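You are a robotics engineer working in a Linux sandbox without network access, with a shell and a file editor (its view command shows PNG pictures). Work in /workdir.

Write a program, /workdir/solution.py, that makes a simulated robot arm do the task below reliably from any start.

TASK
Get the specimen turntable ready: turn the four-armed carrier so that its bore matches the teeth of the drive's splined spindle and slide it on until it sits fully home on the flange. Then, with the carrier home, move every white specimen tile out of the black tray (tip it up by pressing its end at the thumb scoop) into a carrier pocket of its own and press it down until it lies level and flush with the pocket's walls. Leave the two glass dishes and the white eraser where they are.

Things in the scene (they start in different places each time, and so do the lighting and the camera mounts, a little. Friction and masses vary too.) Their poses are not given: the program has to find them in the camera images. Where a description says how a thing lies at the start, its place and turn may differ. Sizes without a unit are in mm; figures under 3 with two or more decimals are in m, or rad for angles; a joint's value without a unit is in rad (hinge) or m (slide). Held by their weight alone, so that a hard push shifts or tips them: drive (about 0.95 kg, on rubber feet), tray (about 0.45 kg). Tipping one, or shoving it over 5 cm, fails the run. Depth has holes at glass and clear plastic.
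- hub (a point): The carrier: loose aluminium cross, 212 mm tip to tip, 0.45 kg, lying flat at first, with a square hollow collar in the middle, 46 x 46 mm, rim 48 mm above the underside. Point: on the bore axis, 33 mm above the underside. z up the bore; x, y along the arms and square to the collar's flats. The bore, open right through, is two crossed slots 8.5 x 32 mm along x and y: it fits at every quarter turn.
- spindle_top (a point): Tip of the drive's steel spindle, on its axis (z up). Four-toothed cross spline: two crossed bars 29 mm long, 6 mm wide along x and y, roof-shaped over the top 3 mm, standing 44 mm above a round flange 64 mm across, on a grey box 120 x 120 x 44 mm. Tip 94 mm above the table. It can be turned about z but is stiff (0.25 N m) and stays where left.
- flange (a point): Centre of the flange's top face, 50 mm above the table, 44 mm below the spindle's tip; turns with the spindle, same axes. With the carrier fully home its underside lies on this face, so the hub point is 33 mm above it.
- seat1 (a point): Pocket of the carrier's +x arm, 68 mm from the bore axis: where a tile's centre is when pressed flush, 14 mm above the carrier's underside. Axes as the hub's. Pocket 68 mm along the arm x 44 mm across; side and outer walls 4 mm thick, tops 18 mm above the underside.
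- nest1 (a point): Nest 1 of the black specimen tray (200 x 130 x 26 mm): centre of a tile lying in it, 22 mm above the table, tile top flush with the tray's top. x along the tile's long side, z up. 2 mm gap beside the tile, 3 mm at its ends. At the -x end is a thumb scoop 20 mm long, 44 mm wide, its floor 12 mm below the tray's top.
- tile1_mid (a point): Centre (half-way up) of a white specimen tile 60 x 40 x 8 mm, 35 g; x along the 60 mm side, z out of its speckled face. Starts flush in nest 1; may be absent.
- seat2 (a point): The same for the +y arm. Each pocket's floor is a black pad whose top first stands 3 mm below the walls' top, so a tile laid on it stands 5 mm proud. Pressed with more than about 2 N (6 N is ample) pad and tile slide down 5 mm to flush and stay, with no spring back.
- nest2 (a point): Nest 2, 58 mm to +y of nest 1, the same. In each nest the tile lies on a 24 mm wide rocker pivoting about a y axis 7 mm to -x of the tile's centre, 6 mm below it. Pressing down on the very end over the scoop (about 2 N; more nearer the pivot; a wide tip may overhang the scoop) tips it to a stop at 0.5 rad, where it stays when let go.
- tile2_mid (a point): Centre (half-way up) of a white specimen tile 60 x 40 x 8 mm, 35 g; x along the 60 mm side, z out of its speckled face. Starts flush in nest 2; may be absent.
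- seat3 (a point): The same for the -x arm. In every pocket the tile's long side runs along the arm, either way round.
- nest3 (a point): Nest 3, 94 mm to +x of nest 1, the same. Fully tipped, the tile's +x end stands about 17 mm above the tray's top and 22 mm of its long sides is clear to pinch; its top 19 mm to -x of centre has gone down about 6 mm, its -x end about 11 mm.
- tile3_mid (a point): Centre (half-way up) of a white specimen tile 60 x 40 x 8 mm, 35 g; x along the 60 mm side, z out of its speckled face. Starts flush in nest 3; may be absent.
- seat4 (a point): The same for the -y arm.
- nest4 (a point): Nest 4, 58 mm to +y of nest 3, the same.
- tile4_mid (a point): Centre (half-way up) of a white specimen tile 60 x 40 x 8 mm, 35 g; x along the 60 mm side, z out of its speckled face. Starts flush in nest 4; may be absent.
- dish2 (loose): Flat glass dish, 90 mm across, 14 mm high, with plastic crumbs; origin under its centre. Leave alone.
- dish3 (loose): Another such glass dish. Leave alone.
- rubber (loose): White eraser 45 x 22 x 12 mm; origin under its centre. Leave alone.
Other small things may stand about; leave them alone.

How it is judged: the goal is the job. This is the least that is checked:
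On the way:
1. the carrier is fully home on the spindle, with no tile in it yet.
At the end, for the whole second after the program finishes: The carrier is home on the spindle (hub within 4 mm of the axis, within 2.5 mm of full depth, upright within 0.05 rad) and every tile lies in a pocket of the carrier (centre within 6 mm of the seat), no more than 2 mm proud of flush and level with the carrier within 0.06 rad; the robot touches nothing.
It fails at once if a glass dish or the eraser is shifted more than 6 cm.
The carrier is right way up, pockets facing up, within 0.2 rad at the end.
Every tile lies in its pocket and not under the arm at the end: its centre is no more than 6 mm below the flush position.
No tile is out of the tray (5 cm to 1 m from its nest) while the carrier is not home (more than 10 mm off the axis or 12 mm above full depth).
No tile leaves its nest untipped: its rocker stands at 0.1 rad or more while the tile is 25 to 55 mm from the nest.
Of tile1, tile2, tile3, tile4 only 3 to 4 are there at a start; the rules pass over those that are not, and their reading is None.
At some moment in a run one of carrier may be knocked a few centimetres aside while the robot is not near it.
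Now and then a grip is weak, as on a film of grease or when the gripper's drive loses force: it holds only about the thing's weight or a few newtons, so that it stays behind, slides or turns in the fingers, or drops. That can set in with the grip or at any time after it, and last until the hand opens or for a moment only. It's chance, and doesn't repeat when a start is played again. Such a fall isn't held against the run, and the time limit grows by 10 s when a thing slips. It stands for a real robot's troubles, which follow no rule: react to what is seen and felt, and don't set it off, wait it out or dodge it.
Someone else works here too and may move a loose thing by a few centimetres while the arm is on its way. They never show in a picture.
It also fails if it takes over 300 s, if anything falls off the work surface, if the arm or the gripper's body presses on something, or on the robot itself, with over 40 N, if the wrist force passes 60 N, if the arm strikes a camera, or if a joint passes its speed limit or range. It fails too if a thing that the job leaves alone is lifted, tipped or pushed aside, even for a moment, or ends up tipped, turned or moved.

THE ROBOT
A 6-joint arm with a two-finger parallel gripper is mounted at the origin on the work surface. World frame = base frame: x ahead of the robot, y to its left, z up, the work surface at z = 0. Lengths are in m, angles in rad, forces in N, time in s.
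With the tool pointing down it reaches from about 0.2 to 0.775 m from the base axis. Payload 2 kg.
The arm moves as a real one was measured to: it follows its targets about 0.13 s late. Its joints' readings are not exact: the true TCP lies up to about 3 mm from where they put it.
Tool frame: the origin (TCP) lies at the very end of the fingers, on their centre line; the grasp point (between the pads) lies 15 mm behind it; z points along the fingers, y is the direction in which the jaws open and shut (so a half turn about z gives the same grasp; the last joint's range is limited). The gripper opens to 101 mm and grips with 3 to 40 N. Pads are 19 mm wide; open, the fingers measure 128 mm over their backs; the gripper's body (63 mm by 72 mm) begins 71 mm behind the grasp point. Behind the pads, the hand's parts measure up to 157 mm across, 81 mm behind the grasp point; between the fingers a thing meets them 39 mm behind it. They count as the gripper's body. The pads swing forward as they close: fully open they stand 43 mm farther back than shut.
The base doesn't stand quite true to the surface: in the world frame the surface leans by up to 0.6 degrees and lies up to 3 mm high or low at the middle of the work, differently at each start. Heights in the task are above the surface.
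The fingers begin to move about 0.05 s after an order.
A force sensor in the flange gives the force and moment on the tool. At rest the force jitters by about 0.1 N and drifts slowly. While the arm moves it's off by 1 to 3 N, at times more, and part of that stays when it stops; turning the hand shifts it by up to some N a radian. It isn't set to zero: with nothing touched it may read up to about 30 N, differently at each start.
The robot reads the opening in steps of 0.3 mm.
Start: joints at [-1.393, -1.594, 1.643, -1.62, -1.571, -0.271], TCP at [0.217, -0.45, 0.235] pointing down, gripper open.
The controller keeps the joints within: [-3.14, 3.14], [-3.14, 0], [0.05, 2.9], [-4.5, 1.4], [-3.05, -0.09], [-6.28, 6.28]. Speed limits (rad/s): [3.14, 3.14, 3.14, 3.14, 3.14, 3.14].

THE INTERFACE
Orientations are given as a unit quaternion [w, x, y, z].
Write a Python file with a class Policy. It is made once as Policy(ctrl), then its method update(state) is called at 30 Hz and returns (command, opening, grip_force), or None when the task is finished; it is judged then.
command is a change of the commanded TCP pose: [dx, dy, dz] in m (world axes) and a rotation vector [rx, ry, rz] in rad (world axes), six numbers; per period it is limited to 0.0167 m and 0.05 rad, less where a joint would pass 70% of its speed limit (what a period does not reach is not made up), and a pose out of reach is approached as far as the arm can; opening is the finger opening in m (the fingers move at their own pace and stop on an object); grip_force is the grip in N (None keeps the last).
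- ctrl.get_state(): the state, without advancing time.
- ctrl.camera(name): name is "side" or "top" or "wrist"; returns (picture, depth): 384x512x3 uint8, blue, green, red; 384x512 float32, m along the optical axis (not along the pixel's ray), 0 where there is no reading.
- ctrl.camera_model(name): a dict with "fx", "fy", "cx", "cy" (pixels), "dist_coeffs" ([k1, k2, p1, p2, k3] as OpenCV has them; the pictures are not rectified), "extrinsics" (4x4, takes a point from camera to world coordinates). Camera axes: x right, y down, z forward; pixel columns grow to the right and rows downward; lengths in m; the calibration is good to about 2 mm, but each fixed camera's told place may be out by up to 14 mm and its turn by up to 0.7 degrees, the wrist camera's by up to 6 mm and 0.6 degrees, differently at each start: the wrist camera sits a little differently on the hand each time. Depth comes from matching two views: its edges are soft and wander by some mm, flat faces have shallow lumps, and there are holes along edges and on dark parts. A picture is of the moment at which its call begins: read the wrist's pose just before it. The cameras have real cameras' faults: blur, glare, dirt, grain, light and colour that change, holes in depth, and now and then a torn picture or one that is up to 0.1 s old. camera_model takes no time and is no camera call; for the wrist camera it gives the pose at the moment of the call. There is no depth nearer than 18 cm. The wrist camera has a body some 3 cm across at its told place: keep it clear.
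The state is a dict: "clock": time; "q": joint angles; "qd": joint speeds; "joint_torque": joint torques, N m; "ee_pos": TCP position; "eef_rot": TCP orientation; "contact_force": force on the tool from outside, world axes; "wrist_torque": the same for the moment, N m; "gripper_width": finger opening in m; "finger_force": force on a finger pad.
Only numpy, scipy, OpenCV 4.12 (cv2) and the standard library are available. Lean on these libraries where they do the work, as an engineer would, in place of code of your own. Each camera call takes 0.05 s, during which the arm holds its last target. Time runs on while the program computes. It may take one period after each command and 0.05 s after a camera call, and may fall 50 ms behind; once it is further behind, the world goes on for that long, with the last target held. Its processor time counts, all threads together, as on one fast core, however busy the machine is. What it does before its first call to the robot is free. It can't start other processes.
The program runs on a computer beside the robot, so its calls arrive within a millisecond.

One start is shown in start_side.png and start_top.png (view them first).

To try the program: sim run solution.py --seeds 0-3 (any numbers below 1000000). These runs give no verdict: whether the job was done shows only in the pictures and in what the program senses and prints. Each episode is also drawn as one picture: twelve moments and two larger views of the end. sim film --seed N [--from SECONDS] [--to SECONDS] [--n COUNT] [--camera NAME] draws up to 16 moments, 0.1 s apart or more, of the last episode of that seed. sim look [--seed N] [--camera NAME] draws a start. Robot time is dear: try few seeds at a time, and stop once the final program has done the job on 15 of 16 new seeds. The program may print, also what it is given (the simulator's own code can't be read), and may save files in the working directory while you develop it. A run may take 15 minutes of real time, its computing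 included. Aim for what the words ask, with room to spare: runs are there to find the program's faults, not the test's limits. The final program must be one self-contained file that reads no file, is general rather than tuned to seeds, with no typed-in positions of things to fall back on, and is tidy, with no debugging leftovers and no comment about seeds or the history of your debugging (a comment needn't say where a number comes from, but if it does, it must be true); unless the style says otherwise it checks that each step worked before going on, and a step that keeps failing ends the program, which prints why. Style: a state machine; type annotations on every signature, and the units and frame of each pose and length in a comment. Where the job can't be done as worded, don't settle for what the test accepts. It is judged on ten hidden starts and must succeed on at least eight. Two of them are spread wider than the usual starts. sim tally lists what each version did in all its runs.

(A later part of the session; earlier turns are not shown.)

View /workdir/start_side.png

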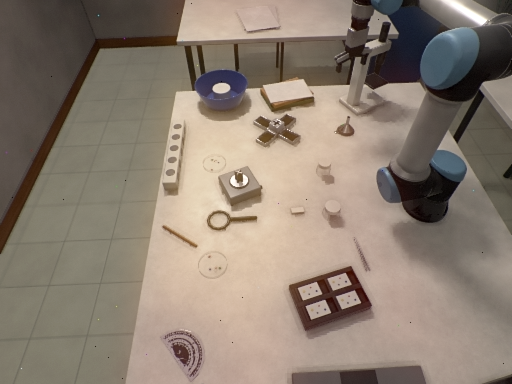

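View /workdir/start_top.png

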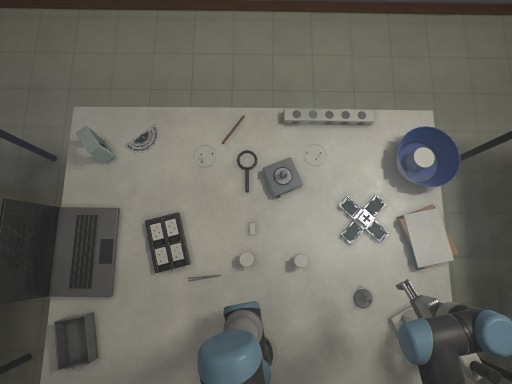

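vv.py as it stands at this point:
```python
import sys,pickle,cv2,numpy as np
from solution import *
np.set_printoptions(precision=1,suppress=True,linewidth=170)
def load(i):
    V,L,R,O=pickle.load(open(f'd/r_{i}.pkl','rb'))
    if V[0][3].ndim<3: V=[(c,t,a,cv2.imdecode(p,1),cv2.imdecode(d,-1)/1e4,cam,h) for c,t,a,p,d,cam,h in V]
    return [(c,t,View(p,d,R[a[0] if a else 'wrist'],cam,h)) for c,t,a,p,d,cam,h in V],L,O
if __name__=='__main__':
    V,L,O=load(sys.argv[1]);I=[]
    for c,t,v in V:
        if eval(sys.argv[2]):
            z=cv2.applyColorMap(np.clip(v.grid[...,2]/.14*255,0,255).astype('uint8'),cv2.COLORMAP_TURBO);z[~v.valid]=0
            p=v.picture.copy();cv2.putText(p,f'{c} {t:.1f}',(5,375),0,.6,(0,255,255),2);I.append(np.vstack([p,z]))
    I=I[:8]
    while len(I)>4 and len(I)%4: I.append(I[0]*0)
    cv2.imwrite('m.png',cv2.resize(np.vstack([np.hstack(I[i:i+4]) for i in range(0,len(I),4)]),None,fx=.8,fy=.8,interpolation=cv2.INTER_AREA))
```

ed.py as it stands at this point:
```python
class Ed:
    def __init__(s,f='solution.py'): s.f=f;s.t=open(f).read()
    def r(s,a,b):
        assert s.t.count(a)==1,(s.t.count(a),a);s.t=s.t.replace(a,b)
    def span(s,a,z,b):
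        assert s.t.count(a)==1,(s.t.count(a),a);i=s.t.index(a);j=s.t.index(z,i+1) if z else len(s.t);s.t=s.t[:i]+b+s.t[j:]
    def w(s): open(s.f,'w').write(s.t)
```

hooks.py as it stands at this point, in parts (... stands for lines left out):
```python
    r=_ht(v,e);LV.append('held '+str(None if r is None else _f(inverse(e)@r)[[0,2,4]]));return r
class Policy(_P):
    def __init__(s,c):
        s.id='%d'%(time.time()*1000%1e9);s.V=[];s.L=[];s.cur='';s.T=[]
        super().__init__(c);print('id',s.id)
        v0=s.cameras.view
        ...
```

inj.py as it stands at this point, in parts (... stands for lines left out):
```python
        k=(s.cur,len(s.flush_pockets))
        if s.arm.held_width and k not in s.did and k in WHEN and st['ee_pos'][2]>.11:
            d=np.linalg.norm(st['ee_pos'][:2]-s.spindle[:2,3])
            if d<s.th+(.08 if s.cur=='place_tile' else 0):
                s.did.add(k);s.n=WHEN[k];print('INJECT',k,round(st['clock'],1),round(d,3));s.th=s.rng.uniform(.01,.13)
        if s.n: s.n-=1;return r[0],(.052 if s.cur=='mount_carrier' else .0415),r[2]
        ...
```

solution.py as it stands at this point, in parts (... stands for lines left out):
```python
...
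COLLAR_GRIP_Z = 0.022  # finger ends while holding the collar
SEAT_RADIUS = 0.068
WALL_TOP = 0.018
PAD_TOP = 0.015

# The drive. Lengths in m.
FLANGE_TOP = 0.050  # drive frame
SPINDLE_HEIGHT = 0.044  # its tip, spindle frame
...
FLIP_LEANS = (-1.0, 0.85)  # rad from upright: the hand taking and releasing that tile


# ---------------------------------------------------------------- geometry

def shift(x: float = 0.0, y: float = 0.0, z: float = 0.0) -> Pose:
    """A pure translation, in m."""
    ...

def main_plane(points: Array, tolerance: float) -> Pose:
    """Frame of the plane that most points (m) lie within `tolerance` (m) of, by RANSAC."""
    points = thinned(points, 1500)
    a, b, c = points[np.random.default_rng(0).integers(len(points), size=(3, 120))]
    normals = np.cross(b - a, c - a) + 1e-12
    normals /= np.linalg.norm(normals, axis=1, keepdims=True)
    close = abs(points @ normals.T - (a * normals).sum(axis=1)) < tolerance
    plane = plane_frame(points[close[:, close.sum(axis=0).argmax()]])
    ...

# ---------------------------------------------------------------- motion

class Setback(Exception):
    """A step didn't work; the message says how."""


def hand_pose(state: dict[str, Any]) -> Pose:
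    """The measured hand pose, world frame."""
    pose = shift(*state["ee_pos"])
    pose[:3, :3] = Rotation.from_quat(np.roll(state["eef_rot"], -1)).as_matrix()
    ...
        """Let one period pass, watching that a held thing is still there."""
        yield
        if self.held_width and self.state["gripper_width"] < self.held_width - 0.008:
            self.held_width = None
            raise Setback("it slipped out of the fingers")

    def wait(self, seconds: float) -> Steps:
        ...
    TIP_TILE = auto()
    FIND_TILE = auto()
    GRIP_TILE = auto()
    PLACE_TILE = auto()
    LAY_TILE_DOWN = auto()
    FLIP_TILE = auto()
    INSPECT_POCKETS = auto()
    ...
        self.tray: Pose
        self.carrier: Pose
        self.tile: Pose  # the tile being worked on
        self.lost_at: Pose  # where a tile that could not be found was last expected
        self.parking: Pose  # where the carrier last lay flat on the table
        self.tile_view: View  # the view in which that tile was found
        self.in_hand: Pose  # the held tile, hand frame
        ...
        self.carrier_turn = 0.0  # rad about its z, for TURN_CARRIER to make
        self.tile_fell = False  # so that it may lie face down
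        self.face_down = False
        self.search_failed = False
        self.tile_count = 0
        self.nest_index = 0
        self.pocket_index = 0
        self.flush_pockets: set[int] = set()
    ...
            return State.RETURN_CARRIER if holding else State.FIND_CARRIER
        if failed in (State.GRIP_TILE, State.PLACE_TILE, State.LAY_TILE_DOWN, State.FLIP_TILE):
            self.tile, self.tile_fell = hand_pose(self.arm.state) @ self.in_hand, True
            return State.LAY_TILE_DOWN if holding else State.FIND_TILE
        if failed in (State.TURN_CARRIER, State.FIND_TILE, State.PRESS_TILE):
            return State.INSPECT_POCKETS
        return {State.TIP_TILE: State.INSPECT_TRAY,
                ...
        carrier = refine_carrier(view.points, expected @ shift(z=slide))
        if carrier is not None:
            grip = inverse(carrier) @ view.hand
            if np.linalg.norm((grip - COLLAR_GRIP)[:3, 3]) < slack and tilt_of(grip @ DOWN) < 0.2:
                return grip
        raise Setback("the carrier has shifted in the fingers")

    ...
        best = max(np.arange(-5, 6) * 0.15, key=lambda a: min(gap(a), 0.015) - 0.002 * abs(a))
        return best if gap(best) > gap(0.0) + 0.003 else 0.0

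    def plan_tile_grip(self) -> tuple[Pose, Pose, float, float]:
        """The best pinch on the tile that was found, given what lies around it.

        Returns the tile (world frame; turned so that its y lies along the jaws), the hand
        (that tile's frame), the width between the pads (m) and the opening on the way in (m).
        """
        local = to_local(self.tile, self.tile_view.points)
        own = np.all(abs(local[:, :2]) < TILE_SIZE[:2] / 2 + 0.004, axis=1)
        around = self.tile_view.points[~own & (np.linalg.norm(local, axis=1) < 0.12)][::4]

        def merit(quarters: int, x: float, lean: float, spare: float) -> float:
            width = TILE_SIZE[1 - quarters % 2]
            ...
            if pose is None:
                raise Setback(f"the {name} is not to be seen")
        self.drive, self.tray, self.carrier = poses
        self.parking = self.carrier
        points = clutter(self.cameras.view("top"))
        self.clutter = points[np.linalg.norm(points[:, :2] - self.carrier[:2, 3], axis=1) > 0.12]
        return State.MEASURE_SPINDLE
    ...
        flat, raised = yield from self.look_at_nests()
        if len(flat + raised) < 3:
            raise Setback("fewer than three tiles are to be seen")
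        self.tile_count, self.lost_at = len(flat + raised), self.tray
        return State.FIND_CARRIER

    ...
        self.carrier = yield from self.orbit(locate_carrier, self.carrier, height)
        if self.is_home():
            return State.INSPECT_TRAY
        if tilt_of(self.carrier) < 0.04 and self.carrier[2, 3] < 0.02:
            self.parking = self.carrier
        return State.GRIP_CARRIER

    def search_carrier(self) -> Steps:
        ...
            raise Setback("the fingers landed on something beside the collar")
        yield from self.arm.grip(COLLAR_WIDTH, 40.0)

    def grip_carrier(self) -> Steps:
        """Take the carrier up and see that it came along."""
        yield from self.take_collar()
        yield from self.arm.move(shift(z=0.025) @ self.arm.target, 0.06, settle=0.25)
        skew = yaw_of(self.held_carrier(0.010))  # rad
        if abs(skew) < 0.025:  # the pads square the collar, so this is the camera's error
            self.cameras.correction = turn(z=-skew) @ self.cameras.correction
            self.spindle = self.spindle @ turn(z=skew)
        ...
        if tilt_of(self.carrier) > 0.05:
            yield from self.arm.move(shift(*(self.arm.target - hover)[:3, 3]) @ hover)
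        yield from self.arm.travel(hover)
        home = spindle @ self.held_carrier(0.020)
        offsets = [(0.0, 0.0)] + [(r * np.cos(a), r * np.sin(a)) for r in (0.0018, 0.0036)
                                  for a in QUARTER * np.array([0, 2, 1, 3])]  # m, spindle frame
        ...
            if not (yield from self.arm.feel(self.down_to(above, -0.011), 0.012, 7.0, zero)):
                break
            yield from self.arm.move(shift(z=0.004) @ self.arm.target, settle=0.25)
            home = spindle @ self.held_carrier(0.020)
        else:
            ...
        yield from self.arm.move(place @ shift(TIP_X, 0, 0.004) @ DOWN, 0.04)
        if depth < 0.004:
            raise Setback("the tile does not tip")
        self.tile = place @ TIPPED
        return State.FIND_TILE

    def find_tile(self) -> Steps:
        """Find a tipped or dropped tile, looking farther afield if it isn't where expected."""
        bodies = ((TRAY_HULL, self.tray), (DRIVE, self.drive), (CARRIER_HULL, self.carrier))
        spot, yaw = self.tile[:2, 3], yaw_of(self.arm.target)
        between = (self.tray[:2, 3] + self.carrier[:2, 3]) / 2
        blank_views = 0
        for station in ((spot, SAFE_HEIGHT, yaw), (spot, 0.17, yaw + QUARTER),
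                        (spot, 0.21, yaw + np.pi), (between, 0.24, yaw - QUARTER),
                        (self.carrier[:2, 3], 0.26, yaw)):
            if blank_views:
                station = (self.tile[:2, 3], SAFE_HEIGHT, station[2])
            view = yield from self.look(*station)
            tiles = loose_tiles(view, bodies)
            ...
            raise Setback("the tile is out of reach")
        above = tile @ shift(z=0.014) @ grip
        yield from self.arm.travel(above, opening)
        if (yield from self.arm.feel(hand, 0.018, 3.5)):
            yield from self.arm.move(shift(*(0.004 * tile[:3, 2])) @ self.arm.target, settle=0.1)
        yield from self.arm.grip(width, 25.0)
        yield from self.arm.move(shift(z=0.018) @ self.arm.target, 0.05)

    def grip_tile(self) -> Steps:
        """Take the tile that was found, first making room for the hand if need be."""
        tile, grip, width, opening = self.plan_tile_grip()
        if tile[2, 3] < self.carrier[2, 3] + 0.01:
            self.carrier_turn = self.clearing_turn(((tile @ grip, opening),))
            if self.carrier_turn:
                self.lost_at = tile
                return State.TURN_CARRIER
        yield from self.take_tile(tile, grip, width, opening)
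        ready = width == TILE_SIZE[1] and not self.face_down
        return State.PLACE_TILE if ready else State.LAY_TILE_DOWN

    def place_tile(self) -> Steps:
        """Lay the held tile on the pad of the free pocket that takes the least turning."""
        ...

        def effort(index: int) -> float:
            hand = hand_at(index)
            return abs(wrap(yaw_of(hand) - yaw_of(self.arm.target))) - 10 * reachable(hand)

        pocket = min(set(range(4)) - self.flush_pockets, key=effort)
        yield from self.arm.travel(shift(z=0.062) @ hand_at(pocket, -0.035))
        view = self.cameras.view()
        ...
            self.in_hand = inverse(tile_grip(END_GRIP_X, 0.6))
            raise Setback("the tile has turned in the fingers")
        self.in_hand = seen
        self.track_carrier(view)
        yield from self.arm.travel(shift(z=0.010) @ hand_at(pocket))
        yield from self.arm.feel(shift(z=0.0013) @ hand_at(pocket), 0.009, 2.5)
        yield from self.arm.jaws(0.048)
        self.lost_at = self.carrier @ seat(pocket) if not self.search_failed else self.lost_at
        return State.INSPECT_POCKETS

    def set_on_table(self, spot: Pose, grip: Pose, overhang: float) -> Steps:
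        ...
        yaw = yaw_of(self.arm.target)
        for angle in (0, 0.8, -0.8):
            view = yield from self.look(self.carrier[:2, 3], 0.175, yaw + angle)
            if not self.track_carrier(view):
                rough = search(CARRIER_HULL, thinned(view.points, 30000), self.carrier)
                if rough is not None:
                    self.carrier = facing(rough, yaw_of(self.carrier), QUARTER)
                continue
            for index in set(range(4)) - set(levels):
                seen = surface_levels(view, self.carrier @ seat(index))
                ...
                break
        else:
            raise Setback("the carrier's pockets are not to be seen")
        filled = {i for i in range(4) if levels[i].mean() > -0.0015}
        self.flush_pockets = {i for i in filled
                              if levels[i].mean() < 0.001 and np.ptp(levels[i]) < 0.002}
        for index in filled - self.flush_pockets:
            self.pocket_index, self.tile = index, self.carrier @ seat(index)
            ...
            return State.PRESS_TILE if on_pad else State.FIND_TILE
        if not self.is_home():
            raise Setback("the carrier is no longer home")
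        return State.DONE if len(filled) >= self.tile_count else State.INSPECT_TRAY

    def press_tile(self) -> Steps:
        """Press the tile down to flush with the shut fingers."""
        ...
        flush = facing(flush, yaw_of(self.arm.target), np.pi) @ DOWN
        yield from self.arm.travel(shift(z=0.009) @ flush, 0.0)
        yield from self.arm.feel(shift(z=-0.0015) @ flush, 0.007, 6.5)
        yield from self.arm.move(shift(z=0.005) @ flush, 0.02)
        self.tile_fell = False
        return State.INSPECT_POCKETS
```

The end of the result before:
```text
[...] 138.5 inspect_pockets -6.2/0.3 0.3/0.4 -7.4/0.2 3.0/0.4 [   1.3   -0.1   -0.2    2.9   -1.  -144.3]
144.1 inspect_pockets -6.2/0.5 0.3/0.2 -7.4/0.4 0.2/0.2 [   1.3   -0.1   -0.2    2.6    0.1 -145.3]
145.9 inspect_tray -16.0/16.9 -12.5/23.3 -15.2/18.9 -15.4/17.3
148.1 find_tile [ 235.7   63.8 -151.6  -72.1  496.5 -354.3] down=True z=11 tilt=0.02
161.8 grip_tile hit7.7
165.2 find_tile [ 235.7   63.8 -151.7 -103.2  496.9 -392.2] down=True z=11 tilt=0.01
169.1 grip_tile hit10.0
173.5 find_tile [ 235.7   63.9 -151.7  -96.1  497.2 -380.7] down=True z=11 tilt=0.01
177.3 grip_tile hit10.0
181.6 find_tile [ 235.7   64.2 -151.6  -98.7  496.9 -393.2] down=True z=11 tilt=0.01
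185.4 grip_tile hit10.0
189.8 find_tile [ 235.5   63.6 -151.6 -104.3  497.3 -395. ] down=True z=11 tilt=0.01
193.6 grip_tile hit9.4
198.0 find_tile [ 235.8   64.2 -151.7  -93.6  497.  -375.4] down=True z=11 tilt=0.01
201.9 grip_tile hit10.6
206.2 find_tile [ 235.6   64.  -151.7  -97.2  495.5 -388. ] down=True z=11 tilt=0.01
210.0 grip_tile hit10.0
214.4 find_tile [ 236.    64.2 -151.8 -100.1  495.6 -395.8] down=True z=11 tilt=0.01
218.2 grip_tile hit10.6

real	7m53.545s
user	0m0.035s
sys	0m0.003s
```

```bash
cd /workdir; sed -i "s/time.time()\*1000%1e9/time.time()*1e5%1e9/" hooks.py; python3 vv.py 219489737 "109<t<113 or 148<t<166"; cp m.png m0.png; sim film --seed 3 --from 134 --to 216 --n 16 --camera wrist; python3 -c "
from vv import *
V,L,O=load(219489620)
for c,s,T in L[::3]:
    if 46<s['clock']<49: print(c,round(s['clock'],1),s['ee_pos']*1e3,s['contact_force'],round(s['finger_force'],1),round(s['gripper_width']*1e3,1))
V,L,O=load(219489737)
for c,s,T in L[::6]:
    if 163.5<s['clock']<165 or 172<s['clock']<173: print(c,round(s['clock'],1),s['ee_pos']*1e3,s['contact_force'],s['wrist_torque']*10,round(s['gripper_width']*1e3,1),tilt_of(T@DOWN))
V,L,O=load(219489465)
P=np.vstack([clutter(v) for c,t,v in V if v.camera[2,3]>1.1]);print([(c,t) for c,t,v in V if v.camera[2,3]>1.1])
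P=P[(P[:,0]>0)&(P[:,0]<1)&(abs(P[:,1])<.9)];P=P[np.argsort(P[:,2])]
H=np.full((100,180),-1.);H[99-(P[:,0]*100).astype(int),179-((P[:,1]+.9)*100).astype(int)]=P[:,2]
z=cv2.applyColorMap(np.clip(H/.3*255,0,255).astype('uint8'),cv2.COLORMAP_TURBO);z[H<-.1]=255;z=cv2.resize(z,None,fx=5,fy=5,interpolation=0);z[::50]=128;z[:,::50]=128;cv2.imwrite('m1.png',z)
print([s['ee_pos']*1e3 for c,s,T in L if c=='grip_carrier'][100])
"
```

View /workdir/m0.png

View /workdir/m1.png

View /workdir/pics/part_2_3.png

```text
picture: /workdir/pics/part_2_3.png
grip_carrier 46.0 [461.2 -95.   32. ] [-7.5  5.4 -3.7] 0.0 68.1
grip_carrier 46.1 [461.2 -95.1  29.5] [-7.1  5.5 -3.8] 0.0 68.1
grip_carrier 46.2 [461.2 -95.1  27. ] [-7.6  6.  -3.3] 0.0 68.1
grip_carrier 46.3 [461.2 -95.   24.5] [-7.6  5.6 -3.3] 0.0 68.1
grip_carrier 46.4 [461.2 -95.1  22.1] [-7.4  6.  -4. ] 0.0 68.1
grip_carrier 46.5 [461.1 -95.   20.4] [-7.   5.8 -3.8] 0.0 68.1
grip_carrier 46.6 [461.2 -95.   20. ] [-7.1  5.9 -3.9] 0.0 66.7
grip_carrier 46.7 [461.2 -95.   19.9] [-7.   6.1 -3.7] 0.0 54.6
grip_carrier 46.8 [461.4 -95.2  20.1] [-8.4  6.4  1.7] 41.0 45.2
grip_carrier 46.9 [461.4 -95.2  20.1] [-7.6  5.5  0.7] 40.8 45.2
grip_carrier 47.0 [461.4 -95.2  20.1] [-7.6  5.7  0.6] 40.8 45.2
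grip_carrier 47.1 [461.2 -95.1  20.2] [-7.   5.5 -7.1] 40.0 45.2
grip_carrier 47.2 [460.8 -94.9  22.2] [-7.4  5.3 -7.6] 36.8 45.2
grip_carrier 47.3 [460.9 -94.9  27.1] [-7.5  6.1 -7.2] 30.4 45.2
grip_carrier 47.4 [461.  -94.9  32.8] [-6.6  6.4 -7.4] 30.4 45.2
grip_carrier 47.5 [461.1 -94.9  38.6] [-7.5  6.  -7. ] 31.2 44.8
grip_carrier 47.6 [461.2 -95.   42.9] [-7.2  5.8 -6.6] 31.2 44.5
grip_carrier 47.7 [461.1 -95.   44.3] [-6.2  6.  -7. ] 31.2 44.5
grip_carrier 47.8 [461.1 -94.9  44.6] [-6.6  5.9 -7.3] 31.2 44.1
return_carrier 48.2 [461.  -94.9  45.1] [-6.2  6.  -7.3] 31.1 44.1
return_carrier 48.3 [461.1 -95.   49.5] [-7.6  5.6 -4.7] 0.0 35.0
find_carrier 48.4 [461.3 -95.1  49.3] [-8.4  7.5 17.3] 12.7 32.0
find_carrier 48.5 [461.3 -95.   49.8] [-6.   6.2 -3.8] 0.0 32.0
find_carrier 48.6 [461.5 -95.2  50.3] [-6.6  6.1 -3.5] 0.0 32.0
find_carrier 48.7 [461.6 -95.2  50.4] [-6.6  5.7 -3.7] 0.0 32.0
find_carrier 48.8 [461.6 -95.2  50.4] [-6.5  6.2 -3.9] 0.0 32.0
search_carrier 48.9 [461.5 -95.2  50.8] [-6.2  6.2 -4.1] 0.0 32.0
search_carrier 49.0 [461.4 -95.1  54.6] [-6.6  5.9 -4.1] 0.0 32.0
grip_tile 163.6 [675.7 -31.2  19.5] [-11.9  12.9   1.8] [ 2.9  3.8 -6. ] 46.8 0.019149940469235825
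grip_tile 163.8 [675.8 -31.2  14.2] [-11.9  13.5   2.2] [ 3.2  3.7 -6.2] 46.8 0.019149940469235825
grip_tile 163.9 [675.9 -31.2  13.9] [-11.6  13.5   2.1] [ 3.3  3.6 -6.2] 46.8 0.019149940469235825
grip_tile 164.2 [675.8 -31.2  10.9] [-11.8  12.7   2.4] [ 3.   3.7 -6. ] 46.8 0.019149940469235825
grip_tile 164.3 [676.  -31.3   7.7] [-12.3  10.9   6.3] [-0.8  5.6 -5.7] 46.8 0.019149940469235825
grip_tile 164.6 [675.9 -31.5   8.7] [-12.1  12.3   1.4] [ 1.4  3.8 -6. ] 46.8 0.019149940469235825
grip_tile 164.8 [676.  -31.4  11.5] [-11.7  13.2   1.7] [ 3.2  3.6 -6. ] 46.8 0.019149940469235825
grip_tile 164.9 [676.  -31.4  11.7] [-11.5  12.8   1.1] [ 3.2  3.5 -6. ] 26.3 0.019149940469235825
grip_tile 172.2 [675.8 -31.4  14.1] [-11.6  13.1   2. ] [ 3.4  3.8 -6.3] 46.8 0.007271866523220054
grip_tile 172.4 [675.8 -31.4  13.1] [-12.   13.    2.3] [ 3.3  3.8 -6.3] 46.8 0.007271866523220054
grip_tile 172.6 [676.  -31.6  10. ] [-12.8  11.4   7.3] [ 0.7  6.9 -5.8] 46.8 0.007271866523220054
grip_tile 172.8 [675.9 -31.8  11. ] [-11.9  13.    1.3] [ 2.6  3.8 -6.3] 46.8 0.007271866523220054
[('survey', 0.1), ('survey', 0.1), ('measure_spindle', 7.95)]
[ 498.1 -240.9   13.9]
```

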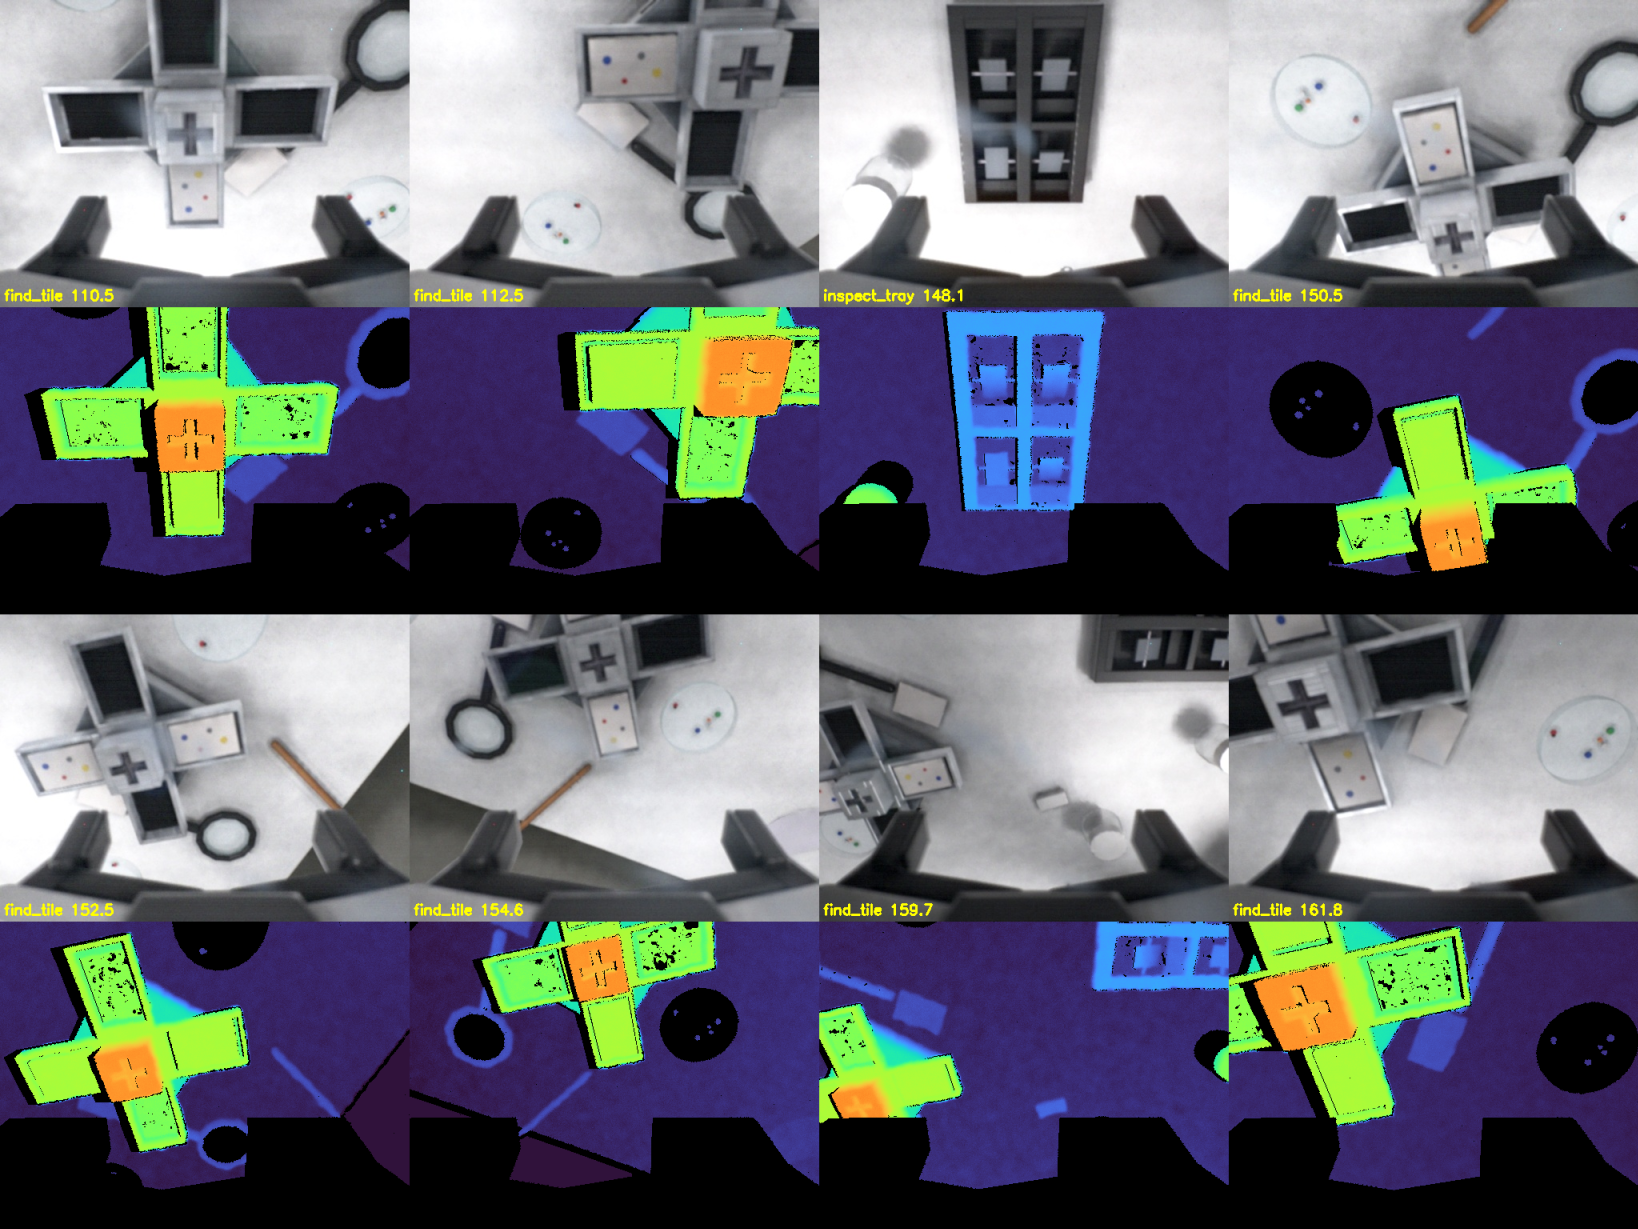

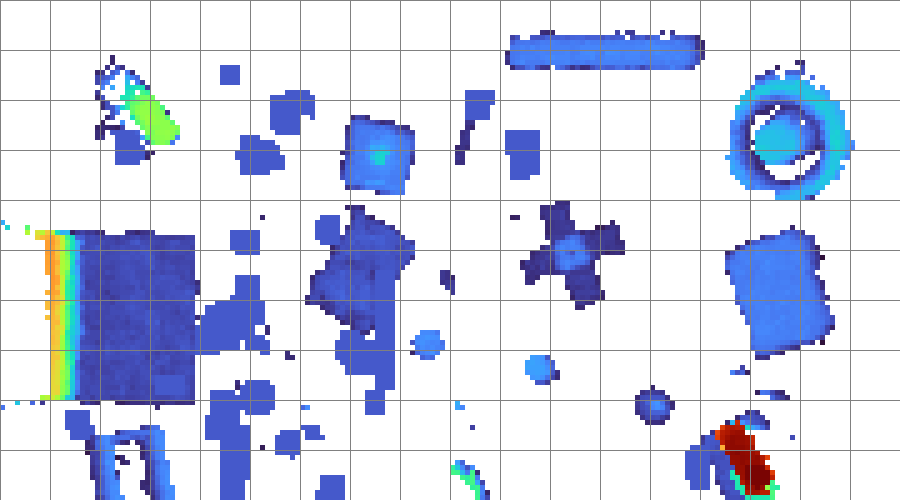

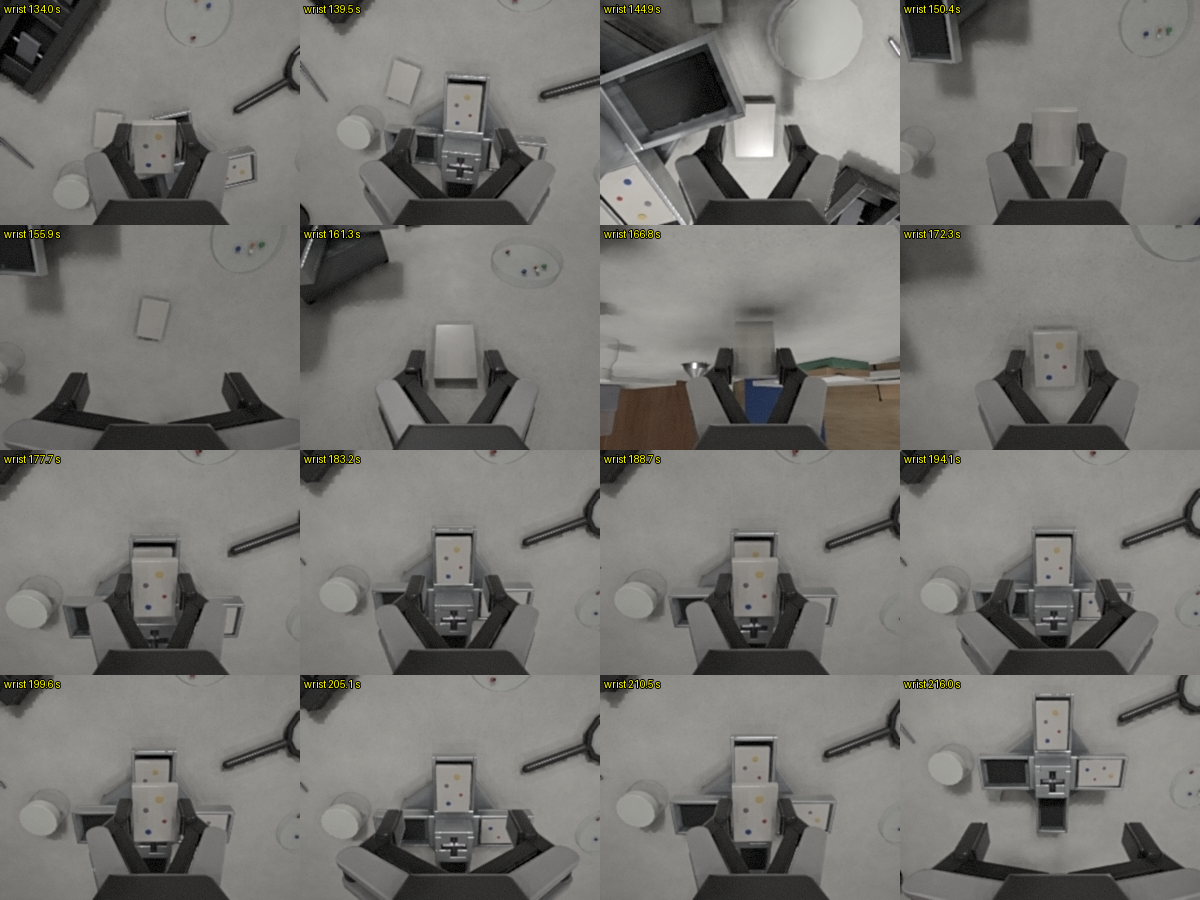

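```bash
cd /workdir; python3 - <<'E'
from ed import Ed
e=Ed()
e.r('''            self.held_width = None
            raise Setback("it slipped''','''            self.opening, self.held_width = self.held_width + 0.01, None
            raise Setback("it slipped''')
# Setback is needed by the cameras too
e.r('''class Setback(Exception):
    """A step didn't work; the message says how."""


''','')
e.r('''# ---------------------------------------------------------------- geometry
''','''class Setback(Exception):
    """A step didn't work; the message says how."""


# ---------------------------------------------------------------- geometry
''')
e.r('''    points = thinned(points, 1500)
''','''    if len(points) < 50:
        raise Setback("the camera gives too little depth")
    points = thinned(points, 1500)
''')
e.r('''    normals = np.cross(b - a, c - a) + 1e-12
''','''    normals = np.cross(b - a, c - a) + (0, 0, 1e-12)
''')
e.r('''            if np.linalg.norm((grip - COLLAR_GRIP)[:3, 3]) < slack and tilt_of(grip @ DOWN) < 0.2:
''','''            offset = abs(grip - COLLAR_GRIP)[:3, 3]  # m, carrier frame
            if np.all(offset < (0.014, 0.004, slack)) and tilt_of(grip @ DOWN) < 0.2:
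''')
e.t=e.t.replace("self.held_carrier(0.020)","self.held_carrier(0.026)")
e.r('''        skew = yaw_of(self.held_carrier(0.010))  # rad
''','''        try:
            skew = yaw_of(self.held_carrier(0.003))  # rad
        except Setback:
            yield from self.arm.feel(shift(z=-0.025) @ self.arm.target, 0.02, 6.0)
            yield from self.arm.jaws(0.066)
            raise
''')
e.r('''        if tilt_of(self.carrier) < 0.04 and self.carrier[2, 3] < 0.02:
            self.parking = self.carrier
''','''        if self.parking is None:
            self.parking = self.carrier
''')
e.r("        self.parking = self.carrier\n        points = clutter","        points = clutter")
e.r("self.parking: Pose  # where the carrier last lay flat on the table","self.parking: Pose | None = None  # where the carrier was first picked up")
e.r("where a tile that could not be found was last expected","where a stray tile was last seen or expected")
e.r("        self.search_failed = False\n        self.tile_count","        self.chasing = False  # a stray tile is to be fetched once the pockets are checked\n        self.search_failed = False  # a stray tile was looked for in vain\n        self.hemmed_in = False  # the fingers did not get down beside the tile\n        self.tile_count")
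e.r('''            return State.LAY_TILE_DOWN if holding else State.FIND_TILE
        if failed in (State.TURN_CARRIER, State.FIND_TILE, State.PRESS_TILE):''','''            if holding:
                return State.LAY_TILE_DOWN
            offset = to_local(self.carrier, self.tile[:3, 3])  # m, carrier frame
            if np.hypot(*offset[:2]) > 0.15 or offset[2] < 0:
                return State.FIND_TILE
            self.lost_at, self.chasing = self.tile, True
            return State.INSPECT_POCKETS  # it may have fallen into one
        if failed in (State.TURN_CARRIER, State.FIND_TILE, State.DRAG_TILE, State.PRESS_TILE):''')
e.r("    PLACE_TILE = auto()\n","    DRAG_TILE = auto()\n    PLACE_TILE = auto()\n")
e.r("                self.lost_at = tile\n","                self.lost_at, self.chasing = tile, True\n")
e.r("        self.lost_at = self.carrier @ seat(pocket) if not self.search_failed else self.lost_at\n","")
e.r('''        self.flush_pockets = {i for i in filled
''','''        chasing, self.chasing = self.chasing and filled <= self.flush_pockets, False
        self.flush_pockets = {i for i in filled
''')
e.r('''        return State.DONE if len(filled) >= self.tile_count else State.INSPECT_TRAY
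''','''        if len(filled) >= self.tile_count:
            return State.DONE
        self.tile = self.lost_at
        return State.FIND_TILE if chasing else State.INSPECT_TRAY
''')
e.r("        self.tile = place @ TIPPED\n","        self.tile, self.tile_fell = place @ TIPPED, False\n")
e.r('''flush, 0.02)
        self.tile_fell = False
''','''flush, 0.02)
''')
e.r('''            return abs(wrap(yaw_of(hand) - yaw_of(self.arm.target))) - 10 * reachable(hand)

        pocket = min(set(range(4)) - self.flush_pockets, key=effort)''','''            return (abs(wrap(yaw_of(hand) - yaw_of(self.arm.target))) - 10 * reachable(hand)
                    + 100 * (index in self.flush_pockets))

        pocket = min(range(4), key=effort)''')
e.r('''        self.track_carrier(view)
        yield''','''        self.track_carrier(view)
        levels = surface_levels(view, self.carrier @ seat(pocket))
        if levels is not None and levels.mean() > EMPTY_BELOW:
            self.flush_pockets.add(pocket)
            return State.PLACE_TILE
        yield''')
e.r("levels[i].mean() > -0.0015}","levels[i].mean() > EMPTY_BELOW}")
e.r("PAD_TOP = 0.015\n","PAD_TOP = 0.015\nEMPTY_BELOW = (PAD_TOP - WALL_TOP) / 2  # from the walls' top: a lower surface is a bare pad\n")
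e.span("        between = (self.tray","            if blank_views:",'''        outwards = float(np.arctan2(*(spot - self.drive[:2, 3])[::-1]))  # rad; nothing hides it
        between = (self.tray[:2, 3] + self.drive[:2, 3]) / 2
        stations = [(spot, SAFE_HEIGHT, yaw), (spot, 0.2, outwards), (between, 0.26, outwards + 1)]
        stations += [(self.drive[:2, 3] + 0.08 * np.array([np.cos(a), np.sin(a)]), 0.2, a)
                     for a in outwards + QUARTER * np.arange(1, 5)]
        blank_views = 0
        for station in stations:  # each is (world x, y in m; TCP height in m; heading in rad)
''')
e.r("station = (self.tile[:2, 3], SAFE_HEIGHT, station[2])","station = (self.tile[:2, 3], SAFE_HEIGHT, yaw_of(self.arm.target) + 0.8)")
e.r("        self.tile_count, self.lost_at = len(flat + raised), self.tray","        self.tile_count, self.lost_at = len(flat + raised), self.drive")
e.r('''        around = self.tile_view.points[~own & (np.linalg.norm(local, axis=1) < 0.12)][::4]
''','''        seen = self.tile_view.points[~own & (np.linalg.norm(local, axis=1) < 0.12)][::4]
        return np.vstack([seen, to_parent(self.drive, DRIVE.top_points())])

    def plan_tile_grip(self) -> tuple[Pose, Pose, float, float]:
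        """The best pinch on the tile that was found, given what lies around it.

        Returns the tile (world frame; turned so that its y lies along the jaws), the hand
        (that tile's frame), the width between the pads (m) and the opening on the way in (m).
        """
        around = self.around_tile()
''')
i=e.t.index("    def plan_tile_grip");j=e.t.index("        local = to_local(self.tile, self.tile_view")
e.t=e.t[:i]+'''    def around_tile(self) -> Array:
        """Points (m, world frame) on whatever surrounds the tile that was found."""
'''+e.t[j:]
e.r('''        if (yield from self.arm.feel(hand, 0.018, 3.5)):
            yield from self.arm.move(shift(*(0.004 * tile[:3, 2])) @ self.arm.target, settle=0.1)
''','''        if (yield from self.arm.feel(hand, 0.018, 3.5)):
            short = np.linalg.norm((self.arm.target - hand)[:3, 3])  # m
            swing = finger_setback(opening) - finger_setback(width)  # m
            yield from self.arm.move(shift(*(swing * tile[:3, 2])) @ self.arm.target, settle=0.1)
            if short + swing > GRIP_DEPTH - 0.002:
                self.hemmed_in = True
                raise Setback("the fingers landed on something beside the tile")
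''')
e.r('''        yield from self.take_tile(tile, grip, width, opening)
        ready = width == TILE_SIZE[1] and not self.face_down
        return State.PLACE_TILE if ready else State.LAY_TILE_DOWN
''','''        blocked = (hand_gaps(tile @ grip, opening, self.around_tile()) < -0.001).sum() > 8
        if (blocked or self.hemmed_in) and self.tile_fell and not self.just_dragged:
            return State.DRAG_TILE
        self.hemmed_in = self.just_dragged = False
        yield from self.take_tile(tile, grip, width, opening)
        ready = width == TILE_SIZE[1] and not self.face_down
        return State.PLACE_TILE if ready else State.LAY_TILE_DOWN

    def drag_tile(self) -> Steps:
        """Press on a tile that lies hemmed in on the table and slide it into the open."""
        self.just_dragged = True
        if tilt_of(self.tile) > 0.1 or to_local(self.drive, self.tile[:3, 3])[2] > 0.012:
            return State.GRIP_TILE
        points = np.vstack([self.around_tile(), self.clutter])
        points = points[(to_local(self.drive, points)[:, 2] > 0.005)
                        & (np.linalg.norm(points - self.tile[:3, 3], axis=1) < 0.15)]

        def room(way: Array) -> float:
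            """Gap (m) around the tile once it is moved by `way` (m, world axes)."""
            local = to_local(self.tile, points - way)
            gaps = (abs(local[local[:, 2] < 0.04, :2]) - TILE_SIZE[:2] / 2).max(axis=1)
            return float(np.sort(np.r_[gaps, np.ones(8)])[7])

        way = max((0.025 * (self.drive @ turn(z=a))[:3, 0] for a in np.arange(12) * np.pi / 6),
                  key=room)
        hand = max((self.tile @ shift(x, y) @ turn(z=quarters * QUARTER) @ DOWN for x, y, quarters
                    in product((0, -0.012, 0.012), (0, -0.008, 0.008), range(4))),
                   key=lambda hand: hand_gaps(hand, 0.0, points).min(initial=0.004))
        yield from self.arm.travel(shift(z=0.005) @ hand, 0.0)
        zero = self.arm.force
        yield from self.arm.feel(shift(z=-0.003) @ hand, 0.005, 3.0)
        for _ in range(2 * RATE):
            give = 4e-6 * ((self.arm.force - zero)[2] - 4.0)  # m, world z: holds about 4 N
            self.arm.target = shift(*(way / (2 * RATE) + (0, 0, give))) @ self.arm.target
            yield
            if np.linalg.norm(self.arm.force - zero) > 14:
                break
        return State.FIND_TILE
''')
e.r("        self.tile_count = 0\n","        self.just_dragged = False\n        self.tile_count = 0\n")
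e.w()
E
(cat solution.py hooks.py inj.py; echo "WHEN={('place_tile',0):2,('place_tile',2):6}") | sed "s/.08 if s.cur/.06 if s.cur/" > dev2.py; mv d/t_* old; time sim run dev2.py --seeds 5-8; tail -n 90 d/t_* | grep -v -E "tip_tile|press_tile|survey|count_t|_carrier corr|spindle|inspect_tray|tilt=0.4[89]|\[20.  0.\] 0.04" | cut -c1-110
```

```text
seed 5: ran (236.72 s, 3.1 s of it while the program computed)
  peaks (forces smoothed over 0.04 s; joint_speed as a share of its limit): {'wrist_N': 8.32, 'joint_speed': 0.5}; upsets: ['carrier knocked at 42.2 s']
  printed:
    id 2696393
    INJECT ('place_tile', 0) 54.5 0.126
    54.7 s, PLACE_TILE: it slipped out of the fingers.
    INJECT ('place_tile', 2) 157.9 0.124
    158.3 s, PLACE_TILE: it slipped out of the fingers.
    Done: the carrier is home and 4 tiles lie flush.
seed 6: ran (201.52 s, 3.08 s of it while the program computed)
  peaks (forces smoothed over 0.04 s; joint_speed as a share of its limit): {'wrist_N': 7.84, 'joint_speed': 0.6}; upsets: ['carrier knocked at 9.2 s']
  printed:
    id 2684971
    INJECT ('place_tile', 0) 55.9 0.14
    56.1 s, PLACE_TILE: it slipped out of the fingers.
    INJECT ('place_tile', 2) 153.2 0.149
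    153.5 s, PLACE_TILE: it slipped out of the fingers.
    Done: the carrier is home and 3 tiles lie flush.
seed 7: ran (134.77 s, 2.22 s of it while the program computed)
  peaks (forces smoothed over 0.04 s; joint_speed as a share of its limit): {'wrist_N': 9.08, 'joint_speed': 0.54}; upsets: ['carrier knocked at 14.6 s']
  printed:
    id 2682509
    INJECT ('place_tile', 0) 55.8 0.097
    56.0 s, PLACE_TILE: it slipped out of the fingers.
    INJECT ('place_tile', 2) 114.1 0.182
    114.4 s, PLACE_TILE: it slipped out of the fingers.
    Done: the carrier is home and 3 tiles lie flush.
seed 8: ran (169.79 s, 2.94 s of it while the program computed)
  peaks (forces smoothed over 0.04 s; joint_speed as a share of its limit): {'wrist_N': 10.09, 'joint_speed': 0.64}; upsets: ['carrier was moved 16 mm at 17.3 s', 'carrier knocked at 54.9 s']
  printed:
    id 2685828
    28.7 s, GRIP_CARRIER: the carrier has shifted in the fingers.
    66.4 s, GRIP_TILE: it slipped out of the fingers.
    INJECT ('place_tile', 0) 73.3 0.119
    73.5 s, PLACE_TILE: it slipped out of the fingers.
    INJECT ('place_tile', 2) 132.6 0.148
    132.9 s, PLACE_TILE: it slipped out of the fingers.
    Done: the carrier is home and 3 tiles lie flush.
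seed 5 drawn, picture: /workdir/pics/film_20_5.png
seed 6 drawn, picture: /workdir/pics/film_20_6.png
seed 7 drawn, picture: /workdir/pics/film_20_7.png
seed 8 drawn, picture: /workdir/pics/film_20_8.png
4 run
==> d/t_2682509.txt <==
23.4 grip_carrier 
27.7 mount_carrier hit2.6
53.6 place_tile 
56.0 inspect_pockets -3.0/0.2 -2.8/0.3 7.4/4.6 -2.9/0.2 [ 0.9 -0.6 -0.   1.6  0.6  0.5]
57.1 find_tile [  35.5  425.3   34.8 -147.4  486.5 -604.7] down=False z=80 tilt=0.02
58.4 grip_tile [6. 0.] 0.04
61.8 place_tile held [-0.  -0.5  0.6] -2.9/0.2 [ 0.1 -0.8 -0.1 -2.3 -0.2  0.4]
66.1 inspect_pockets -2.9/0.3 -2.9/0.5 4.8/0.4 -2.9/0.5 [ 1.  -0.5  0.   0.8  0.8  1. ]
71.7 inspect_pockets -2.9/0.2 -2.9/0.1 0.0/0.3 -2.9/0.2 [ 1.1 -0.7 -0.   1.5  0.4  3.3]
85.8 place_tile held [ -0.7  -0.5 -30.9] -3.0/0.3 [ 0.9 -1.6 -0.4  1.2 -1.7  4. ]
91.8 inspect_pockets -2.9/0.5 -2.9/0.2 0.3/0.3 4.9/0.2 [ 1.  -0.6 -0.2  2.8  0.5  3.8]
97.5 inspect_pockets -2.9/0.7 -2.9/0.2 0.3/0.2 0.1/0.1 [ 1.  -0.5 -0.2  2.9  1.4 -1.1]
111.9 place_tile 
114.4 inspect_pockets -2.8/0.2 -2.9/0.5 0.1/0.7 0.3/0.4 [ 0.9 -0.8 -0.   1.2  2.2 -2.6]
115.5 find_tile [ -104.3   296.1    33.4  -349.    413.4 -1384.6] down=False z=11 tilt=0.02
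116.8 grip_tile [6. 0.] 0.04
120.7 place_tile held [ 0.  -0.6 -2.5] -3.0/0.1 [ 0.5 -0.2 -0.  -1.3  1.  -2. ]
125.6 inspect_pockets -2.8/0.1 4.8/0.6 0.1/0.5 0.2/0.6 [ 0.8 -0.7 -0.1  0.8  2.3 -2.8]
131.1 inspect_pockets -2.8/0.6 -0.0/0.5 0.3/0.4 0.3/0.5 [ 0.8 -0.8 -0.1  2.   2.6  1.7]

==> d/t_2684971.txt <==
23.8 grip_carrier 
28.1 mount_carrier hit2.8
53.9 place_tile 
56.1 inspect_pockets -2.9/0.3 -2.9/0.2 -3.0/0.6 -3.0/0.5 [ 0.8  0.4 -0.1  1.2 -1.2 -1.9]
57.2 find_tile [ 317.7  114.5 -197.1  192.4  480.3  734.6] down=True z=11 tilt=0.01
59.8 grip_tile [20.  0.] None
59.8 turn_carrier 
66.2 inspect_pockets -2.9/0.2 -2.9/0.5 -3.0/0.5 -3.0/0.7 [   0.7    0.6   -0.1    0.7   -0.4 -300.2]
67.8 find_tile [ 316.5  114.4 -196.5  211.1  474.6  806.8] down=True z=11 tilt=0.01
70.5 grip_tile [6. 0.] 0.04
76.9 lay_tile_down 
82.2 find_tile [ 244.   523.7 -156.3  387.9  381.4 1509.6] down=True z=13 tilt=0.01
85.2 flip_tile hit33.2
95.0 find_tile [  241.5   527.3  -154.8  -362.    409.3 -1457.7] down=False z=13 tilt=0.01
97.0 grip_tile [6. 0.] 0.04
100.7 place_tile held [ 0.  -0.5 -3.4] -3.0/0.1 [  -0.7   -1.     0.    -0.4   -0.6 -271.2]
106.2 inspect_pockets -3.0/0.3 4.9/0.4 -3.0/0.3 -2.8/0.3 [  -0.2   -0.7   -0.1    2.    -0.8 -269.6]
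111.8 inspect_pockets -3.0/0.4 0.2/0.2 -3.0/0.3 -2.8/0.5 [  -0.2   -0.6   -0.1    3.2   -0.7 -263.5]
125.8 place_tile held [   0.9   -4.9 -185. ] -3.0/0.3 [  -0.6   -1.4   -0.2    2.     0.3 -264.3]
131.4 inspect_pockets -2.9/0.0 0.1/0.1 5.1/0.5 -3.1/0.4 [  -0.3   -0.8   -0.2    2.8    0.1 -262.5]
137.2 inspect_pockets -2.9/0.5 0.2/0.2 0.2/0.5 -3.1/0.4 [  -0.3   -0.8   -0.2    3.4    0.4 -265.8]
151.4 place_tile 
153.5 inspect_pockets -3.0/0.6 0.5/0.5 0.2/0.1 -2.9/0.3 [  -0.1   -0.4   -0.2    5.3    0.6 -265.3]
154.6 find_tile [ 144.7  121.6 -102.5  -71.8  494.  -260.3] down=True z=12 tilt=0.00
157.2 grip_tile [6. 0.] 0.04
163.1 lay_tile_down 
168.1 find_tile [  161.8   465.3  -111.5  -374.1   407.6 -1507.1] down=True z=13 tilt=0.02
171.2 flip_tile hit33.2
180.8 find_tile [  160.5   468.2  -110.8  -361.2   407.3 -1461.5] down=False z=13 tilt=0.01
182.8 grip_tile [6. 0.] 0.04
186.5 place_tile held [ 0.  -0.5 -4.4] -3.0/0.2 [  -0.3   -0.4    0.1    0.9   -0.6 -264.8]
192.2 inspect_pockets 5.1/0.6 -0.0/0.4 0.2/0.3 -2.9/0.2 [  -0.    -0.6   -0.1    1.2    0.8 -264.9]
197.8 inspect_pockets 0.1/0.5 0.0/0.3 0.3/0.1 -2.9/0.1 [   0.2   -0.7   -0.1    2.1    1.2 -261.6]

==> d/t_2685828.txt <==
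22.6 grip_carrier hit3.2
34.7 grip_carrier 
39.0 mount_carrier hit2.6
62.8 grip_tile 
66.4 find_tile [  1.1   1.9  -0.6 -12.6  33.5   4.5] down=False z=29 tilt=0.46
71.7 place_tile 
73.5 inspect_pockets -3.0/0.5 -3.0/0.2 -2.9/0.4 -3.0/0.6 [ 2.   0.2 -0.1 -1.1 -0.6  4.7]
74.6 find_tile [ 146.   -42.2 -101.6  350.8  410.6 1369.4] down=False z=9 tilt=0.01
80.7 place_tile held [-0.2 -1.  -4.7] -2.9/0.3 [ 1.3  0.3  0.  -1.3 -0.   5.8]
86.0 inspect_pockets -3.0/0.3 -2.8/0.7 -2.9/0.9 4.9/0.3 [ 1.8  0.1 -0.  -2.1 -0.8  4.8]
91.6 inspect_pockets -2.9/0.4 -2.8/0.6 -3.0/0.6 0.0/0.3 [ 1.7  0.2 -0.  -0.9 -1.1  8.3]
100.2 find_tile [ 1.5 -0.5 -0.3 -2.8 22.9  6.8] down=False z=29 tilt=0.47
105.9 place_tile held [ -1.1  -1.3 -20.7] -3.0/0.4 [ 0.9 -0.  -0.1 -0.  -0.9 11.7]
111.1 inspect_pockets 5.0/0.2 -3.0/0.1 -2.9/0.4 0.1/0.6 [ 2.1  0.1 -0.1  0.3 -2.2  9.1]
117.0 inspect_pockets 0.1/0.2 -3.0/0.2 -2.9/0.3 0.1/0.6 [ 1.9 -0.2 -0.1  0.8 -1.6 12.3]
125.2 find_tile [ 1.9 -0.4 -0.9 -5.9 26.2  2.8] down=False z=29 tilt=0.47
130.9 place_tile 
132.9 inspect_pockets 0.0/0.5 -3.0/0.2 -3.0/0.5 0.4/0.8 [ 1.9 -0.2 -0.1 -0.3 -1.4 13.8]
134.0 find_tile [ 109.9 -134.3  -81.8  180.2  475.7  704.9] down=False z=9 tilt=0.01
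135.2 grip_tile [  2.2 350. ] 0.06
139.7 lay_tile_down hit11.6
145.1 find_tile [ 286.8 -542.7 -174.8  -41.8  498.4 -159.8] down=False z=10 tilt=0.00
146.7 grip_tile [6. 0.] 0.04
154.6 place_tile held [ 0.  -0.7 -2.3] -3.0/0.4 [ 1.5 -4.7 -0.6  0.3 -0.7 -4.6]
160.3 inspect_pockets -0.1/0.0 4.4/0.4 -3.2/0.5 0.3/0.9 [ -0.1  -4.2  -0.2  -3.5  -2.3 -21.1]
166.1 inspect_pockets -0.1/0.7 0.1/0.2 -3.2/0.3 0.4/1.4 [ -0.   -3.9  -0.2  -3.4  -1.6 -29.1]

==> d/t_2696393.txt <==
22.2 grip_carrier 
26.9 mount_carrier hit2.9
47.2 find_tile [ 0.6  1.6 -0.9 -8.9 -2.2 -1.3] down=False z=29 tilt=0.50
53.0 place_tile 
54.7 inspect_pockets -2.9/0.4 -2.9/0.2 -3.0/0.2 -2.9/0.5 [ 1.6 -1.2  0.  -0.  -1.2 12.4]
55.8 find_tile [ 155.2   48.  -107.3  352.7  412.7 1380.5] down=True z=10 tilt=0.01
61.0 grip_tile [6. 0.] 0.06
66.0 lay_tile_down 
74.5 find_tile [ 249.  -315.1 -156.6   15.7  494.7   55.2] down=True z=7 tilt=0.01
77.5 grip_tile [6. 0.] 0.04
81.7 lay_tile_down 
87.0 find_tile [  248.7  -315.   -156.4  -380.8   387.5 -1511.5] down=True z=7 tilt=0.01
90.1 flip_tile hit29.8
100.0 find_tile [  249.2  -312.5  -156.7  -362.    397.2 -1443.8] down=False z=7 tilt=0.01
102.0 grip_tile [6. 0.] 0.04
105.8 place_tile held [-0.  -0.6  1.5] -2.5/0.4 [ 2.8 -3.3 -0.3  1.1  0.9 36.5]
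111.6 inspect_pockets -3.0/0.3 -2.9/0.4 -2.9/0.1 4.8/0.2 [ 2.8 -3.2 -0.1 -0.1 -2.4 35.7]
117.3 inspect_pockets -3.0/0.2 -2.9/0.2 -2.9/0.6 -0.0/0.4 [ 2.9 -3.  -0.2  0.6 -1.  30.5]
131.1 place_tile held [-0.3 -1.2 -1.9] -2.5/0.1 [ 2.3 -3.2 -0.   2.9 -2.6 32. ]
136.4 inspect_pockets -2.9/0.5 -3.0/0.3 4.9/0.2 -0.2/0.3 [ 2.9 -2.8 -0.  -1.3 -2.6 30.7]
142.3 inspect_pockets -3.0/0.5 -3.0/0.5 -0.1/0.6 -0.1/0.3 [ 2.9 -2.8 -0.1 -1.3 -1.1 33.7]
156.1 place_tile 
158.3 inspect_pockets -2.9/0.3 -3.0/0.5 0.1/0.2 0.2/0.8 [ 2.9 -2.8 -0.2 -0.2 -0.4 38.9]
159.4 find_tile [ 73.   77.5 -62.6  69.6 497.8 305.8] down=True z=10 tilt=0.01
167.4 lay_tile_down 
175.4 find_tile [  165.7  -316.1  -111.5  -378.4   396.5 -1502.6] down=True z=7 tilt=0.02
178.5 flip_tile hit29.7
188.5 find_tile [  166.6  -312.8  -111.9  -366.2   402.5 -1439.3] down=False z=7 tilt=0.01
190.5 grip_tile [6. 0.] 0.04
194.2 place_tile held [ 0.  -0.7 -0.2] -3.0/0.6 [ 2.9 -2.8 -0.3  1.8  0.9 37.9]
200.0 inspect_pockets 4.6/0.3 -3.0/0.4 0.4/0.5 0.1/0.3 [ 3.  -2.8 -0.2  4.2  1.5 37.6]
205.8 inspect_pockets 0.0/0.3 -3.0/0.4 0.4/0.7 0.2/0.1 [ 3.  -2.9 -0.3  3.1  1.4 32.8]
221.3 place_tile held [-0.4 -1.   2.7] -3.0/0.4 [ 2.6 -2.7 -0.  -1.9 -0.  35.1]
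227.3 inspect_pockets 0.3/0.2 4.6/0.5 -0.0/0.2 0.4/0.3 [ 2.9 -2.9 -0.2 -1.9  3.8 32.8]
233.0 inspect_pockets 0.2/0.0 -0.1/0.3 0.0/0.5 0.3/0.6 [ 3.  -2.9 -0.2 -1.1  3.2 36.9]

real	5m12.139s
user	0m0.020s
sys	0m0.012s
```

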